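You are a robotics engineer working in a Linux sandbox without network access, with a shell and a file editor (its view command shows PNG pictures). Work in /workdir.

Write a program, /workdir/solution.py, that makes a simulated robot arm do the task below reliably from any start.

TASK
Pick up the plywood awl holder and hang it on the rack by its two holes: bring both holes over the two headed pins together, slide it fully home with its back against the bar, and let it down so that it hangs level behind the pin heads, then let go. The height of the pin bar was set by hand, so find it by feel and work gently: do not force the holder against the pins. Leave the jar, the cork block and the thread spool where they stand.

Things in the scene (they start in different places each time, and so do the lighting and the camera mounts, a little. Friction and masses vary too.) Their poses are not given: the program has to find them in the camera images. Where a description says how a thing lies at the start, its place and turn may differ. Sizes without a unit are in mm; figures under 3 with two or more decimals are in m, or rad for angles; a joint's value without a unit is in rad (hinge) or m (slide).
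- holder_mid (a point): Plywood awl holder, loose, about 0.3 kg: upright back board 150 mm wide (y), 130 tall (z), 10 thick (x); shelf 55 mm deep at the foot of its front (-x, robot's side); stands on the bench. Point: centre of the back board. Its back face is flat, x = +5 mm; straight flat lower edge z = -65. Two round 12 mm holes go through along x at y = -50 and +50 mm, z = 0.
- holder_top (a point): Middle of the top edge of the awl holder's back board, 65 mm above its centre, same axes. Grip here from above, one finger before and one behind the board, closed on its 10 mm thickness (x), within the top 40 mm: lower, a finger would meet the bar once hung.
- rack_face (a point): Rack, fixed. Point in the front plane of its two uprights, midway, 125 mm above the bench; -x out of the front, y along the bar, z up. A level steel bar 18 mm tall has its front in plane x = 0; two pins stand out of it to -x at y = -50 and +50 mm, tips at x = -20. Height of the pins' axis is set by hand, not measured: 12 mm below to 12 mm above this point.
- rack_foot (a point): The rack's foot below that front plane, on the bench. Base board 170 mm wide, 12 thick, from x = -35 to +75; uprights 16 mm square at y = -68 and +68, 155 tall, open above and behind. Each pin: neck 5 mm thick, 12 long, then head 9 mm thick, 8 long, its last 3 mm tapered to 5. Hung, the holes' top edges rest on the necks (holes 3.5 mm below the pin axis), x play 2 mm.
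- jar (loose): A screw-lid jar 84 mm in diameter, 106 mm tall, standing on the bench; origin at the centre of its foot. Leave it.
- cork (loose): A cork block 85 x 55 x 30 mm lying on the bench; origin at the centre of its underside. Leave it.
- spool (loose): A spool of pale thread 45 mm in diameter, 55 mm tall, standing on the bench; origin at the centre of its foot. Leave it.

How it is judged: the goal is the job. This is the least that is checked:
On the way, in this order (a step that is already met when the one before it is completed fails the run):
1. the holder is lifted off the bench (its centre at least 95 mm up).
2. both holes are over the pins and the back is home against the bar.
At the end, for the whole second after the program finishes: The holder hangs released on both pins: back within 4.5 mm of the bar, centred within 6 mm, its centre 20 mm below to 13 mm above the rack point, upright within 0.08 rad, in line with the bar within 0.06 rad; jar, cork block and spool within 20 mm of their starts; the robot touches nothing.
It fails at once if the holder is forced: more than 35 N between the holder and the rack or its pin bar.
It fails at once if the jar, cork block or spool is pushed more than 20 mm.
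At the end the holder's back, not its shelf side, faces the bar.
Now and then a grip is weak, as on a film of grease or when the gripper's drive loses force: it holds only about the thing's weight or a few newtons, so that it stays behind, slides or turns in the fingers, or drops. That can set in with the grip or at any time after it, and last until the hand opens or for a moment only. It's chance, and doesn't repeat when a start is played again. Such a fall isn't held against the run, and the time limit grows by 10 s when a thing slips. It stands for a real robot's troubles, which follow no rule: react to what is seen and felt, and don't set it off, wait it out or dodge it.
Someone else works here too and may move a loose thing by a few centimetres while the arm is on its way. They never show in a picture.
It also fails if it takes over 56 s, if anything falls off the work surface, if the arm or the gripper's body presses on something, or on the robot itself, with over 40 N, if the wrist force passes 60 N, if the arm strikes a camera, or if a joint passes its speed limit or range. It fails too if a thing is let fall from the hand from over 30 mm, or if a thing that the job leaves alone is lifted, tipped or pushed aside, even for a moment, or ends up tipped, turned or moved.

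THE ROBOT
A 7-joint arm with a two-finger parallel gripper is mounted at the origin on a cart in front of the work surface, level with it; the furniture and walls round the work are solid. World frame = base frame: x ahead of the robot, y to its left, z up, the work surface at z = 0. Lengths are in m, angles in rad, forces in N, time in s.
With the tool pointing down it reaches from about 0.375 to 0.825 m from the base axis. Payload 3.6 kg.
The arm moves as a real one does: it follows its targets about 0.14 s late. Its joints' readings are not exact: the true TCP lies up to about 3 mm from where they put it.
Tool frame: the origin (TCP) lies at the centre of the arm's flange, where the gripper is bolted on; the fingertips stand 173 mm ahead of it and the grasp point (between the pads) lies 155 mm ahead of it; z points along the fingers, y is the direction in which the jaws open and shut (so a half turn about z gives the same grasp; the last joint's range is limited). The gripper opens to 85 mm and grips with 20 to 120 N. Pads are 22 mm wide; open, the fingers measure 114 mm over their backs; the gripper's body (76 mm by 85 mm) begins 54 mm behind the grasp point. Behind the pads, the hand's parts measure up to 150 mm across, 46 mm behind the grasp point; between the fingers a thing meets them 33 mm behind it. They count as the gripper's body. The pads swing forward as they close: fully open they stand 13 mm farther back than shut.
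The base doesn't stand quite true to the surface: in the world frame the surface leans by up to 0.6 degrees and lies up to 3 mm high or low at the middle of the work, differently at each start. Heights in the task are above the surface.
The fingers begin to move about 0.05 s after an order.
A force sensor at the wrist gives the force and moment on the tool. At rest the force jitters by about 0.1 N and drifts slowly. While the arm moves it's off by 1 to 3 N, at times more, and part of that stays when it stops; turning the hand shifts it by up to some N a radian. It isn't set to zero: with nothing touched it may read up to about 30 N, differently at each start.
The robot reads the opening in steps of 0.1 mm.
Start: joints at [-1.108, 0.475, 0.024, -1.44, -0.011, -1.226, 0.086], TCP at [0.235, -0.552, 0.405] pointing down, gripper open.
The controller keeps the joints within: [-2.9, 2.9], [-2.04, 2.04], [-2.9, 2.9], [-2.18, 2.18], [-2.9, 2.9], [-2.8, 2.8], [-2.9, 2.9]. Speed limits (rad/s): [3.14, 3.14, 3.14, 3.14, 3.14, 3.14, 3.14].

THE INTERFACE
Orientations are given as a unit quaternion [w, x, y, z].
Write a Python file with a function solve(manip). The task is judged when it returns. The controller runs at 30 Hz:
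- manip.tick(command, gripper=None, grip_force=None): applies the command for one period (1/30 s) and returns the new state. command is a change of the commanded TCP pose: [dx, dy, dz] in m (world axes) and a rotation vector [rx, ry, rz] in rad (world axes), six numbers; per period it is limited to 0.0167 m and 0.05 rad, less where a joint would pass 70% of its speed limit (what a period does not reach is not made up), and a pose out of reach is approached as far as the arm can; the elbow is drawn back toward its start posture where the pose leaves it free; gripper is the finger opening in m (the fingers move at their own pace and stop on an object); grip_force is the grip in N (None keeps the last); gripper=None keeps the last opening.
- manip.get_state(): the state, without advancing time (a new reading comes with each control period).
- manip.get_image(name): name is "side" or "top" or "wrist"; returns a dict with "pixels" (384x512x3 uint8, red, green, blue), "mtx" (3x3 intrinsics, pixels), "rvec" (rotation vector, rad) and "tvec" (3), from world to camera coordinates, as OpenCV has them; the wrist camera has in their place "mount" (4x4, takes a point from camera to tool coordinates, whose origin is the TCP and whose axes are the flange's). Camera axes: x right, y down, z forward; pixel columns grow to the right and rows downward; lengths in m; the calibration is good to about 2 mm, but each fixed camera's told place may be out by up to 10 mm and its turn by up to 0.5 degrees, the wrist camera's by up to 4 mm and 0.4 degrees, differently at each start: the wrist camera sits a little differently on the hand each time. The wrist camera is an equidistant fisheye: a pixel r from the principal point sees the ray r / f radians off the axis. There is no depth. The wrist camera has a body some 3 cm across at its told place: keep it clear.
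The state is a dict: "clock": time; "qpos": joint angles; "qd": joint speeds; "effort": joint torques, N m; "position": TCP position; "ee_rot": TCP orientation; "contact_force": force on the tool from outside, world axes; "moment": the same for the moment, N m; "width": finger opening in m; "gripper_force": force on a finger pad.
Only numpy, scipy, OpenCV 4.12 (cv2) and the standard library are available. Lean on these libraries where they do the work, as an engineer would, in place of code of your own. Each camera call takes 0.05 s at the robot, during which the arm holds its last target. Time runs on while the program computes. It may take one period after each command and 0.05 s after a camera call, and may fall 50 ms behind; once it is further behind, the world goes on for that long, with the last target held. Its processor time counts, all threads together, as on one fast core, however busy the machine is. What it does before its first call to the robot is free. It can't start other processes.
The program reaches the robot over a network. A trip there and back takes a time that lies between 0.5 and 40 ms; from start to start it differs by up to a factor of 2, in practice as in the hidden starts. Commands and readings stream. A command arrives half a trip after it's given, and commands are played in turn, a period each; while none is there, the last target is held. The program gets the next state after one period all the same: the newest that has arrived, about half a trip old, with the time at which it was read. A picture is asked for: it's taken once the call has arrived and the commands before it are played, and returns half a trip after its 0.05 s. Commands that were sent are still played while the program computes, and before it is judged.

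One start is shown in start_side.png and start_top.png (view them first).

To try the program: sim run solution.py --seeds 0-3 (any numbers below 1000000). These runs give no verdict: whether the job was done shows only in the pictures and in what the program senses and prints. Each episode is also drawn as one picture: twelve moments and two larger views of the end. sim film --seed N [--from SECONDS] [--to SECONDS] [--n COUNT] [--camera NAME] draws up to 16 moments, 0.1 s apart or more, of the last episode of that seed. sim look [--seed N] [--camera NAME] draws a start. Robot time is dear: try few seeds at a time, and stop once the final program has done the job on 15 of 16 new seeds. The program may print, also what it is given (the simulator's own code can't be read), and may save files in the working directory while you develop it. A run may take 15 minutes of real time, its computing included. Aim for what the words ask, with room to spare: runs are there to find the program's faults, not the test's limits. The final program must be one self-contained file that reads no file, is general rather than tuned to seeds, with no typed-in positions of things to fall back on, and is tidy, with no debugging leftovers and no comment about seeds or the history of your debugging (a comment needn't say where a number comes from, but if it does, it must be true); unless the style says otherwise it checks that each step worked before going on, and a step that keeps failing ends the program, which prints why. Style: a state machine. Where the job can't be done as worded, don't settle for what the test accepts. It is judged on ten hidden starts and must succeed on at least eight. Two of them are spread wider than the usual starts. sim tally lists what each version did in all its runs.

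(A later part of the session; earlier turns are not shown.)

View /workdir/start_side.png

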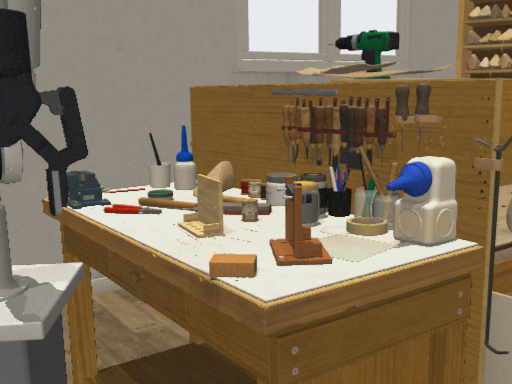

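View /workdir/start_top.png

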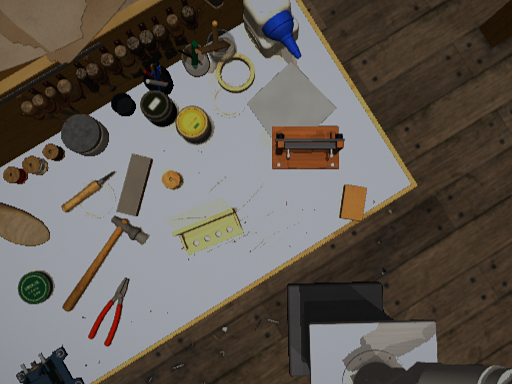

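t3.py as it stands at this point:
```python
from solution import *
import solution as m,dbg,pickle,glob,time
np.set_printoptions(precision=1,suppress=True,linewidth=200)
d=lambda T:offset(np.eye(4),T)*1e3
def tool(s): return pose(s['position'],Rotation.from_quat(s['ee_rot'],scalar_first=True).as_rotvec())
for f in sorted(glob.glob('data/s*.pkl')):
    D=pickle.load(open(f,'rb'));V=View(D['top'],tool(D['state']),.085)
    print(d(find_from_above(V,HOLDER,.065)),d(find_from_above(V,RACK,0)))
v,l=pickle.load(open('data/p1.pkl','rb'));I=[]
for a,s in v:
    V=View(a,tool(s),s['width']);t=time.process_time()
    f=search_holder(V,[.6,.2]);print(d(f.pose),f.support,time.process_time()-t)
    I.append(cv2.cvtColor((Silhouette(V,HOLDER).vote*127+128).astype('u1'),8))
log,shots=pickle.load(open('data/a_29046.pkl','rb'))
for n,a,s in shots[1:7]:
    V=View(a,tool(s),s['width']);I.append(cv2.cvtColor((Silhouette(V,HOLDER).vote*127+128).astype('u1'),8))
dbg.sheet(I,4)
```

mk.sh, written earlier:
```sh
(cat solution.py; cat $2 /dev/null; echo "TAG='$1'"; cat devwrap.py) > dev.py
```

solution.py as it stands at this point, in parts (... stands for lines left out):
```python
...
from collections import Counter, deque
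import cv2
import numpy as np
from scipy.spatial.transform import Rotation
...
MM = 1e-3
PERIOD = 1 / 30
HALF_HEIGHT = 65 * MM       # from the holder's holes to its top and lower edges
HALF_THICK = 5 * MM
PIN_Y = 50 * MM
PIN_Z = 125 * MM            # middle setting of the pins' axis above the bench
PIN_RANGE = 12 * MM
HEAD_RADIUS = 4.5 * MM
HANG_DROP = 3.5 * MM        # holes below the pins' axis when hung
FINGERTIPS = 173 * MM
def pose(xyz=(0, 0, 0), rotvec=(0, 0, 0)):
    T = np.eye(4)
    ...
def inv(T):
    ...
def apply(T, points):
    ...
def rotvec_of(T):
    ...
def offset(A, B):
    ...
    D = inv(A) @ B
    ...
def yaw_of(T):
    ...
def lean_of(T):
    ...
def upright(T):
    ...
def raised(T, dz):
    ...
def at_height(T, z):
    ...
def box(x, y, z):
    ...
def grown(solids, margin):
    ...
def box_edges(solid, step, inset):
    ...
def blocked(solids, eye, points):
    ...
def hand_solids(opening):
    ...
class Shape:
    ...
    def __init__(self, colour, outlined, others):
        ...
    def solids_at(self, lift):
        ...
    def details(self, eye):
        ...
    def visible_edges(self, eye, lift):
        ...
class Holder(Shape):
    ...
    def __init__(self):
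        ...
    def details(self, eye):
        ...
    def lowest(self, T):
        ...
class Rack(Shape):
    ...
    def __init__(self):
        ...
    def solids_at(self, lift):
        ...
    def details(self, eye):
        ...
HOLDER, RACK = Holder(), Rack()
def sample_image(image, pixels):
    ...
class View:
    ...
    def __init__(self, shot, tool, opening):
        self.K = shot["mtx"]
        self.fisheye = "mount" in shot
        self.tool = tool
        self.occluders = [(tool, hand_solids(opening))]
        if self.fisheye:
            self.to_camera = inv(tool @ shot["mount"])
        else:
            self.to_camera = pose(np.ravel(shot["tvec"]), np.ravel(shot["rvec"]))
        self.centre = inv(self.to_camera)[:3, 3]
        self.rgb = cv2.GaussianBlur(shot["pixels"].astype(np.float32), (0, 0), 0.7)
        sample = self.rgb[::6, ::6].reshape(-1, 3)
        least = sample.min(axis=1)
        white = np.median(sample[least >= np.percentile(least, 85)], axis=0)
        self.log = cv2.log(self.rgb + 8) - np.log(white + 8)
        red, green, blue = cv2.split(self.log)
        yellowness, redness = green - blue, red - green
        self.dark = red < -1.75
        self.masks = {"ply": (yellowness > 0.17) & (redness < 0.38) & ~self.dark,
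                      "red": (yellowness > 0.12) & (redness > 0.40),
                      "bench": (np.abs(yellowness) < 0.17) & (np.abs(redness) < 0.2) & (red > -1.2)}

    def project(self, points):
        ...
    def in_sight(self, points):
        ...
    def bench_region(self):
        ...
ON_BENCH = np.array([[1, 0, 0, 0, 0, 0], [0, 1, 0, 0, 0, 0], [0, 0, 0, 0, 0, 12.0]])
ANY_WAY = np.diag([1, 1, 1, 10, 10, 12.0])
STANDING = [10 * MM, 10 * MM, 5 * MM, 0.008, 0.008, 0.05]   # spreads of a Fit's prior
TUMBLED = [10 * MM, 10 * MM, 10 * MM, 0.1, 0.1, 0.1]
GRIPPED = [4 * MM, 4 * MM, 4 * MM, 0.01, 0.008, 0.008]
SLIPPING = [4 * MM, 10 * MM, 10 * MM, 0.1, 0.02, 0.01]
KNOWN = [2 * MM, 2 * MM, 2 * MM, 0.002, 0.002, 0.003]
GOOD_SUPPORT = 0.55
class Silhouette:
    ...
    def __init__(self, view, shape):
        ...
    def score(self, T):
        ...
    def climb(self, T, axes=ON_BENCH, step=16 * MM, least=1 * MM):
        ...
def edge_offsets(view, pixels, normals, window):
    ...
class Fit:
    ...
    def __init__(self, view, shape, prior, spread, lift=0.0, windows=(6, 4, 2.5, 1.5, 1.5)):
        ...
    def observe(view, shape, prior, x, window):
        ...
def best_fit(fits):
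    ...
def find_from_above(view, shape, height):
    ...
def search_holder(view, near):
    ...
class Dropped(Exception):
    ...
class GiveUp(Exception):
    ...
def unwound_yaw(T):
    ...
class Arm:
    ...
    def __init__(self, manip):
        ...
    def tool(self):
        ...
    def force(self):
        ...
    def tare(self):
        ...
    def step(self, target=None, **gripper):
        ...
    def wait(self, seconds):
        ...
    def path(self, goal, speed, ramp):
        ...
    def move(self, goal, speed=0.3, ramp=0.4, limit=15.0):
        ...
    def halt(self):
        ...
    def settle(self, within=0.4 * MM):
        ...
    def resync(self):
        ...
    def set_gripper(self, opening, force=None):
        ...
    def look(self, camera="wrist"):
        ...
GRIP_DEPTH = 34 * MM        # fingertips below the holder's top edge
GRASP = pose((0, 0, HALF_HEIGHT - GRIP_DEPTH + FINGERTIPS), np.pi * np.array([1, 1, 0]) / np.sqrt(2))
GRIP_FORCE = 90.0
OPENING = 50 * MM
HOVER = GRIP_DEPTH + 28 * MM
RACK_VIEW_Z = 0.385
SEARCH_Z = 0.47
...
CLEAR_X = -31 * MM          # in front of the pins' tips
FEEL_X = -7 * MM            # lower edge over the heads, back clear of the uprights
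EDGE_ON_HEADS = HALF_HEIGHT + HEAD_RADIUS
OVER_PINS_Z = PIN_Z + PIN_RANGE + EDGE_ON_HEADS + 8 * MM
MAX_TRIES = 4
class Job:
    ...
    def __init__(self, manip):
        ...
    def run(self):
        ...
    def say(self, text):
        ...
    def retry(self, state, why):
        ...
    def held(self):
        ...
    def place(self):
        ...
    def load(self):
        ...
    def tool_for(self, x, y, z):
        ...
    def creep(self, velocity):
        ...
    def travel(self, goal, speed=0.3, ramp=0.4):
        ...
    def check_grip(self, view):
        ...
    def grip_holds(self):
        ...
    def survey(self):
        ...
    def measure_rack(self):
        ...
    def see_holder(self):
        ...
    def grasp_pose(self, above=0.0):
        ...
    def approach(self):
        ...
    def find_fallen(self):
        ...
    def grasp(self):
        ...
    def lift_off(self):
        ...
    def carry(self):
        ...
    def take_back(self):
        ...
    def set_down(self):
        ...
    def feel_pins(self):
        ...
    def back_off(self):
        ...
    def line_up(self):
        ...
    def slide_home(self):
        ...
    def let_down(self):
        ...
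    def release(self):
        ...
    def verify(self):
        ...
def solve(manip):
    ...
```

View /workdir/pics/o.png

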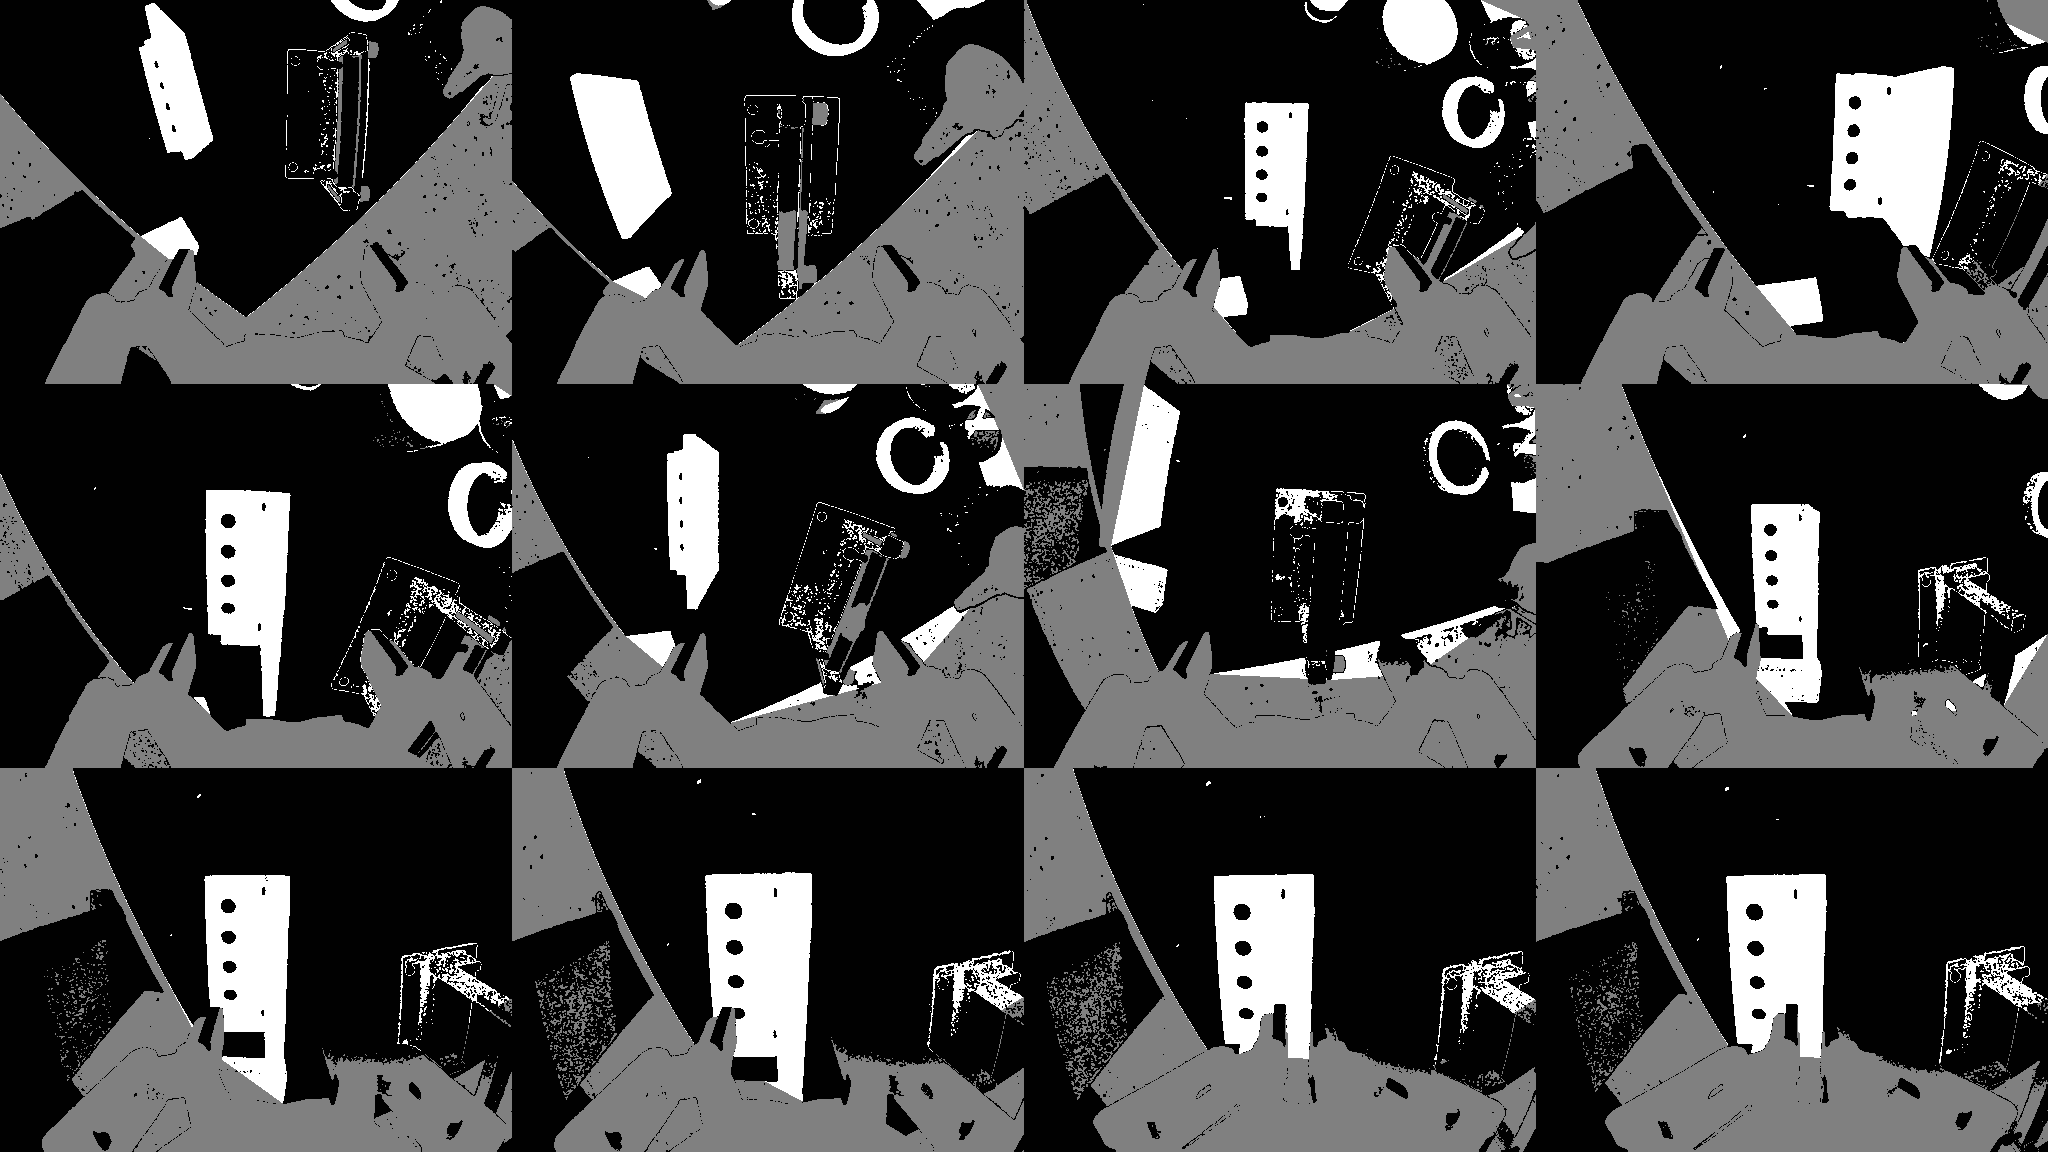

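```bash
cd /workdir; sed -i 's/(redness < 0.38)/(redness < 0.33)/; s/(redness > 0.40)/(redness > 0.33)/' solution.py; python3 t3.py | head -12; sh mk.sh b; sim run dev.py --seeds 2-7
```

```text
[544.5 252.   65.    0.    0.  -48. ] [ 680.4  174.2    0.     0.     0.  -305.4]
[350.1 366.2  65.    0.    0.  442.9] [ 690.4  144.2    0.     0.     0.  -281.4]
[436.9 208.7  65.    0.    0.  113.4] [630.4 145.8   0.    0.    0.  305.4]
[480.5 291.   65.    0.    0.  -48. ] [605. 140.   0.   0.   0.  48.]
[469.9 401.7  65.    0.    0.  113.4] [ 542.4  229.2    0.     0.     0.  -257.4]
[401.1 274.2  65.    0.    0.  466.9] [ 610.4  240.2    0.     0.     0.  -113.4]
[ 520.2  209.8   65.     0.     0.  -580.3] [667. 184.   0.   0.   0. -72.]
[ 507.9  244.3   65.     0.     0.  -233.4] [ 605.4  237.2    0.     0.     0.  -161.4]
[ 413.9  268.3   65.     0.     0.  -137.4] [629.4 127.8   0.    0.    0.  161.4]
[ 492.9  334.3   65.     0.     0.  -185.4] [622.4 137.8   0.    0.    0.  161.4]
[413.9 305.7  65.    0.    0.  185.4] [ 647.4  101.2    0.     0.     0.  -233.4]
[ 489.2  238.8   65.     0.     0.  -724.3] [ 629.4  144.2    0.     0.     0.  -305.4]
seed 2: ran (23.97 s, 0.12 s of it while the program computed)
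  peaks (forces smoothed over 0.04 s; joint_speed as a share of its limit): {'wrist_N': 10.81, 'joint_speed': 0.25}; upsets: ['holder was moved 19 mm at 4.3 s']
  printed:
      2.9 s  DBG rack [ 682.5  139.    -6.1    7.6    1.6 -242.4] -7.3 0.85
      5.7 s  DBG holder [364.6 350.   61.4   7.   -6.6 435.3] 0.91
      5.7 s  the holder is not under the hand; next: approach
      7.0 s  DBG holder [363.7 350.8  60.9   0.6  -6.1 435.8] 0.83
      8.2 s  DBG holder [363.2 350.4  62.7   0.2  -4.1 437.8] 0.80
      8.8 s  DBG in hand [ 0.7 -0.1  2.5  1.  -1.3 -2.3] 0.75
      9.6 s  DBG grip [ 0.2  0.  -0.1  0.6 -2.   1.4] 0.69 88
     12.3 s  DBG grip [ 0.3 -0.2  0.1  3.4 -3.   0. ] 0.81 88
     14.8 s  DBG touch 2.6 [ -6.8   0.9 189.8] [-0.3  0.5  2.6]
     15.3 s  pins felt -4.7 mm from their middle setting
     17.0 s  DBG grip [ 0.2 -0.3  0.7  1.4 -3.8  0.6] 0.76 88
     17.0 s  DBG rack again [ 0.3  0.7 -0.9 -0.2 -0.2 -0.3] 0.78 [-30.4   0.2 120.2]
     20.1 s  DBG home [ -0.4   0.4 119.7] [-3.2  0.   0.5] [0. 0.]
     21.1 s  DBG seated [ -0.3   1.2 116.6] -3.6 [-5.3  2.1  8.7]
     22.6 s  DBG hung [-0.2  0.5 -1.8 -4.1 -9.5 -0.4] 0.80
     22.6 s  the holder hangs on both pins
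    saved b_29818
seed 3: ran (23.56 s, 0.32 s of it while the program computed)
  peaks (forces smoothed over 0.04 s; joint_speed as a share of its limit): {'wrist_N': 8.54, 'joint_speed': 0.22}; upsets: ['holder was moved 25 mm at 2.7 s']
  printed:
      3.1 s  DBG rack [604.  147.4  -5.8   0.1  -2.6  57.6] 3.1 0.82
      5.1 s  DBG holder [469.1 321.   62.2   0.5  -5.1 -41.9] 0.82
      5.1 s  the holder is not under the hand; next: approach
      6.7 s  DBG holder [469.9 320.5  61.9  -5.5  -6.2 -44. ] 0.69
      7.9 s  DBG holder [469.4 321.   61.7   0.5  -5.1 -41. ] 0.60
      8.5 s  DBG in hand [ 0.4  0.7  1.3 -0.3 -0.5 -0.4] 0.60
      9.2 s  DBG grip [-0.2 -0.   0.4 -0.6  1.6 -1. ] 0.63 37
     11.2 s  DBG grip [-0.1  2.9 -1.6 19.5  4.1  0.7] 0.59 89
     11.2 s  DBG regrip [-0.1  3.3 -3.7 24.7  8.7  0.8] 0.67
     11.2 s  the holder has slipped: 2 mm down, turned 0.02 rad
     11.7 s  DBG grip [ 0.   0.2  0.5 -1.3 -0.4  1.1] 0.66 89
     14.2 s  DBG touch -1.2 [ -6.8   0.8 196.4] [-0.   0.3  2. ]
     14.6 s  pins felt +1.9 mm from their middle setting
     16.4 s  DBG grip [-0.1 -0.3  1.1  2.5 -2.5 -1.4] 0.62 89
     16.4 s  DBG rack again [ 1.   0.5 -0.4 -0.4  0.1 -0.7] 0.93 [-30.4  -0.7 126.8]
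     19.7 s  DBG home [  0.4   0.5 126.4] [-3.1 -0.1  0.9] [0. 0.]
     20.7 s  DBG seated [  0.6   1.4 123.4] -3.5 [-3.9  0.   6.6]
     22.2 s  DBG hung [ 0.3  0.1  1.2 -5.3 -5.1 -2.7] 0.70
     22.2 s  the holder hangs on both pins
    saved b_28364
seed 4: ran (21.72 s, 0.17 s of it while the program computed)
  peaks (forces smoothed over 0.04 s; joint_speed as a share of its limit): {'wrist_N': 9.43, 'joint_speed': 0.25}
  printed:
      3.6 s  DBG rack [ 551.8  225.    -4.1    1.6   13.8 -239.6] 8.0 0.88
      6.1 s  DBG holder [477.6 398.3  63.6  -5.7   6.5 120.2] 0.92
      7.4 s  DBG holder [477.5 397.9  63.1  -4.3   7.5 120.4] 0.86
      8.0 s  DBG in hand [-0.   1.3  0.  -4.6  4.2  2.9] 0.82
      8.8 s  DBG grip [ 0.1  0.1 -0.7  1.6 -0.   0.6] 0.78 88
     10.9 s  DBG grip [ 0.2  1.   0.2 -1.8 -3.  -0.6] 0.78 88
     12.7 s  DBG touch 1.7 [ -6.   -0.9 204.3] [-0.7  0.7  1.8]
     13.1 s  pins felt +9.8 mm from their middle setting
     14.8 s  DBG grip [ 0.2  0.1 -0.1  0.9 -2.3 -0. ] 0.80 88
     14.8 s  DBG rack again [ 0.5  0.8 -1.4 -1.5 -0.2 -0.2] 0.85 [-30.3  -0.6 135.1]
     17.6 s  DBG home [ -0.7  -0.9 134.6] [-2.7 -0.2  0.6] [0. 0.]
     18.9 s  DBG seated [ -0.6  -0.2 131.3] -3.4 [-4.6  0.7  6.7]
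     20.4 s  DBG hung [ -0.7  -0.5  -0.3  -7.4 -12.   -3.9] 0.85
     20.4 s  the holder hangs on both pins
    saved b_29153
seed 5: ran (31.8 s, 0.17 s of it while the program computed)
  peaks (forces smoothed over 0.04 s; joint_speed as a share of its limit): {'wrist_N': 7.58, 'joint_speed': 0.25}
  printed:
      3.0 s  DBG rack [ 613.   244.5   -7.7    8.2    5.8 -122.7] 0.8 0.82
      4.7 s  DBG holder [400.  264.7  60.3   2.2  -3.6 564. ] 0.64
      6.1 s  DBG holder [399.5 264.3  60.6   3.1  -2.9 563.1] 0.68
      6.8 s  DBG in hand [ 1.1 -1.4  0.9  0.5  1.5 -2.3] 0.64
      7.5 s  DBG grip [-0.  -0.3  0.2  1.1 -0.3 -0.3] 0.61 88
      9.8 s  DBG grip [ 0.  -0.5 -0.4  0.   0.2 -0.8] 0.63 88
     12.2 s  DBG touch 0.3 [ -6.9   0.9 195.6] [0.1 0.4 1.9]
     12.6 s  pins felt +1.1 mm from their middle setting
     14.2 s  DBG grip [ 0.  -0.9 -0.3  1.1 -0.1 -0.5] 0.60 88
     14.2 s  DBG rack again [ 0.9  0.  -0.6 -0.8  0.2 -0.4] 0.75 [-31.    1.2 126.2]
     15.8 s  DBG stuck [-19.5   1.  125.1] [-7.1 -1.1  1.4] [-0.   0.3]
     16.5 s  the holder did not slide home; next: line_up
     17.1 s  DBG grip [ 0.  -0.   0.3  0.5 -1.   0.1] 0.64 88
     17.1 s  DBG rack again [ 0.2  0.1  0.7 -0.6  0.3 -0.6] 0.72 [-30.8   1.7 125.9]
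     18.7 s  DBG stuck [-19.5   0.9 125.2] [-7.4 -0.6  1.3] [-0.   0.3]
     19.4 s  the holder did not slide home; next: back_off
     20.0 s  DBG grip [ 0.  -0.4  0.2  0.7 -0.8 -0.1] 0.62 88
     23.4 s  DBG touch 0.3 [ -6.8   0.9 195.6] [-0.4  0.6  2.5]
     23.7 s  pins felt +1.1 mm from their middle setting
     25.4 s  DBG grip [ 0.  -0.7  0.   1.4 -0.5 -0. ] 0.62 88
     25.4 s  DBG rack again [ 0.7  0.  -0.4 -0.9  0.3 -0.8] 0.74 [-30.8   0.9 126.2]
     27.0 s  DBG stuck [-19.5   0.9 125.4] [-7.8 -0.5  1.8] [0.  0.6]
     27.6 s  the holder did not slide home; next: line_up
     28.2 s  DBG grip [ 0.  -1.9  0.1  0.2 -0.6  0.1] 0.63 88
     28.2 s  DBG rack again [ 1.   0.1 -0.7 -0.7  0.1 -0.5] 0.76 [-30.8   1.3 125.8]
     29.8 s  DBG stuck [-19.5   0.8 125.6] [-7.8 -0.9  1.4] [-0.   0.4]
     30.5 s  giving up: the holder did not slide home, 4 times
    saved b_28947
seed 6: ran (20.2 s, 0.18 s of it while the program computed)
  peaks (forces smoothed over 0.04 s; joint_speed as a share of its limit): {'wrist_N': 9.44, 'joint_speed': 0.42}
  printed:
      3.2 s  DBG rack [665.  185.4  -1.    3.7  12.9 -65.4] 7.2 0.81
      4.6 s  DBG holder [ 521.6  211.1   68.6   -0.7   10.  -580.3] 0.91
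      5.8 s  DBG holder [ 521.9  211.2   68.3   -0.9    9.7 -580.2] 0.87
      6.4 s  DBG in hand [ 1.1  0.7  0.5 -4.3  7.2  1.5] 0.78
      7.1 s  DBG grip [ 0.1 -0.1 -0.6 -1.9 -2.  -1. ] 0.77 88
      9.2 s  DBG grip [ 0.2  0.9 -0.1 -2.3 -3.6 -0.6] 0.82 88
     11.3 s  DBG touch 0.5 [ -6.4   0.  202.2] [-0.4  0.3  2.2]
     11.6 s  pins felt +7.7 mm from their middle setting
     13.2 s  DBG grip [ 0.2  0.  -0.1 -1.9 -3.1 -0.6] 0.81 88
     13.2 s  DBG rack again [ 1.2  0.4 -1.6 -1.9  0.1 -0.7] 0.89 [-30.6   0.6 133. ]
     16.3 s  DBG home [ -0.1   0.6 132.5] [-2.5 -0.   0.9] [0. 0.]
     17.3 s  DBG seated [  0.1   1.  129.2] -3.6 [-5.8  1.4  7.8]
     18.9 s  DBG hung [ 0.   0.8  0.1 -3.7 -5.9 -3. ] 0.85
     18.9 s  the holder hangs on both pins
    saved b_25657
seed 7: ran (20.59 s, 0.13 s of it while the program computed)
  peaks (forces smoothed over 0.04 s; joint_speed as a share of its limit): {'wrist_N': 9.25, 'joint_speed': 0.24}
  printed:
      3.2 s  DBG rack [ 601.2  238.4   -2.     9.9    1.5 -154.1] -10.4 0.82
      4.4 s  DBG holder [ 503.4  244.4   64.9    0.3   -2.1 -235.3] 0.89
      5.6 s  DBG holder [ 503.6  244.1   64.8    2.4   -2.2 -236.6] 0.82
      6.2 s  DBG in hand [-0.8  0.   0.8  3.1 -2.8  1.8] 0.80
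      6.9 s  DBG grip [-0.   0.2 -0.5 -2.   0.9  0.6] 0.79 88
      8.8 s  DBG grip [ 0.1 -0.  -0.4  0.1  0.5  0.6] 0.80 88
     11.6 s  DBG touch 1.6 [ -6.9   0.6 185.7] [-0.   0.1  2.1]
     11.9 s  pins felt -8.8 mm from their middle setting
     13.5 s  DBG grip [ 0.  -0.   0.1 -0.4 -0.3  0.9] 0.82 88
     13.5 s  DBG rack again [ 0.5  0.5 -0.5 -1.6 -0.1 -0.1] 0.81 [-30.7   0.7 116.4]
     16.6 s  DBG home [ -0.5  -0.1 115.9] [-2.8 -0.3  0.7] [0. 0.]
     17.7 s  DBG seated [ -0.3   1.  112.7] -3.5 [-3.5  0.5  6.8]
     19.3 s  DBG hung [ -0.3   0.6  -1.   -5.9 -12.4  -1.2] 0.86
     19.3 s  the holder hangs on both pins
    saved b_26209
seed 2 drawn, picture: /workdir/pics/film_21_2.png
seed 3 drawn, picture: /workdir/pics/film_21_3.png
seed 4 drawn, picture: /workdir/pics/film_21_4.png
seed 5 drawn, picture: /workdir/pics/film_21_5.png
seed 6 drawn, picture: /workdir/pics/film_21_6.png
seed 7 drawn, picture: /workdir/pics/film_21_7.png
6 run
```

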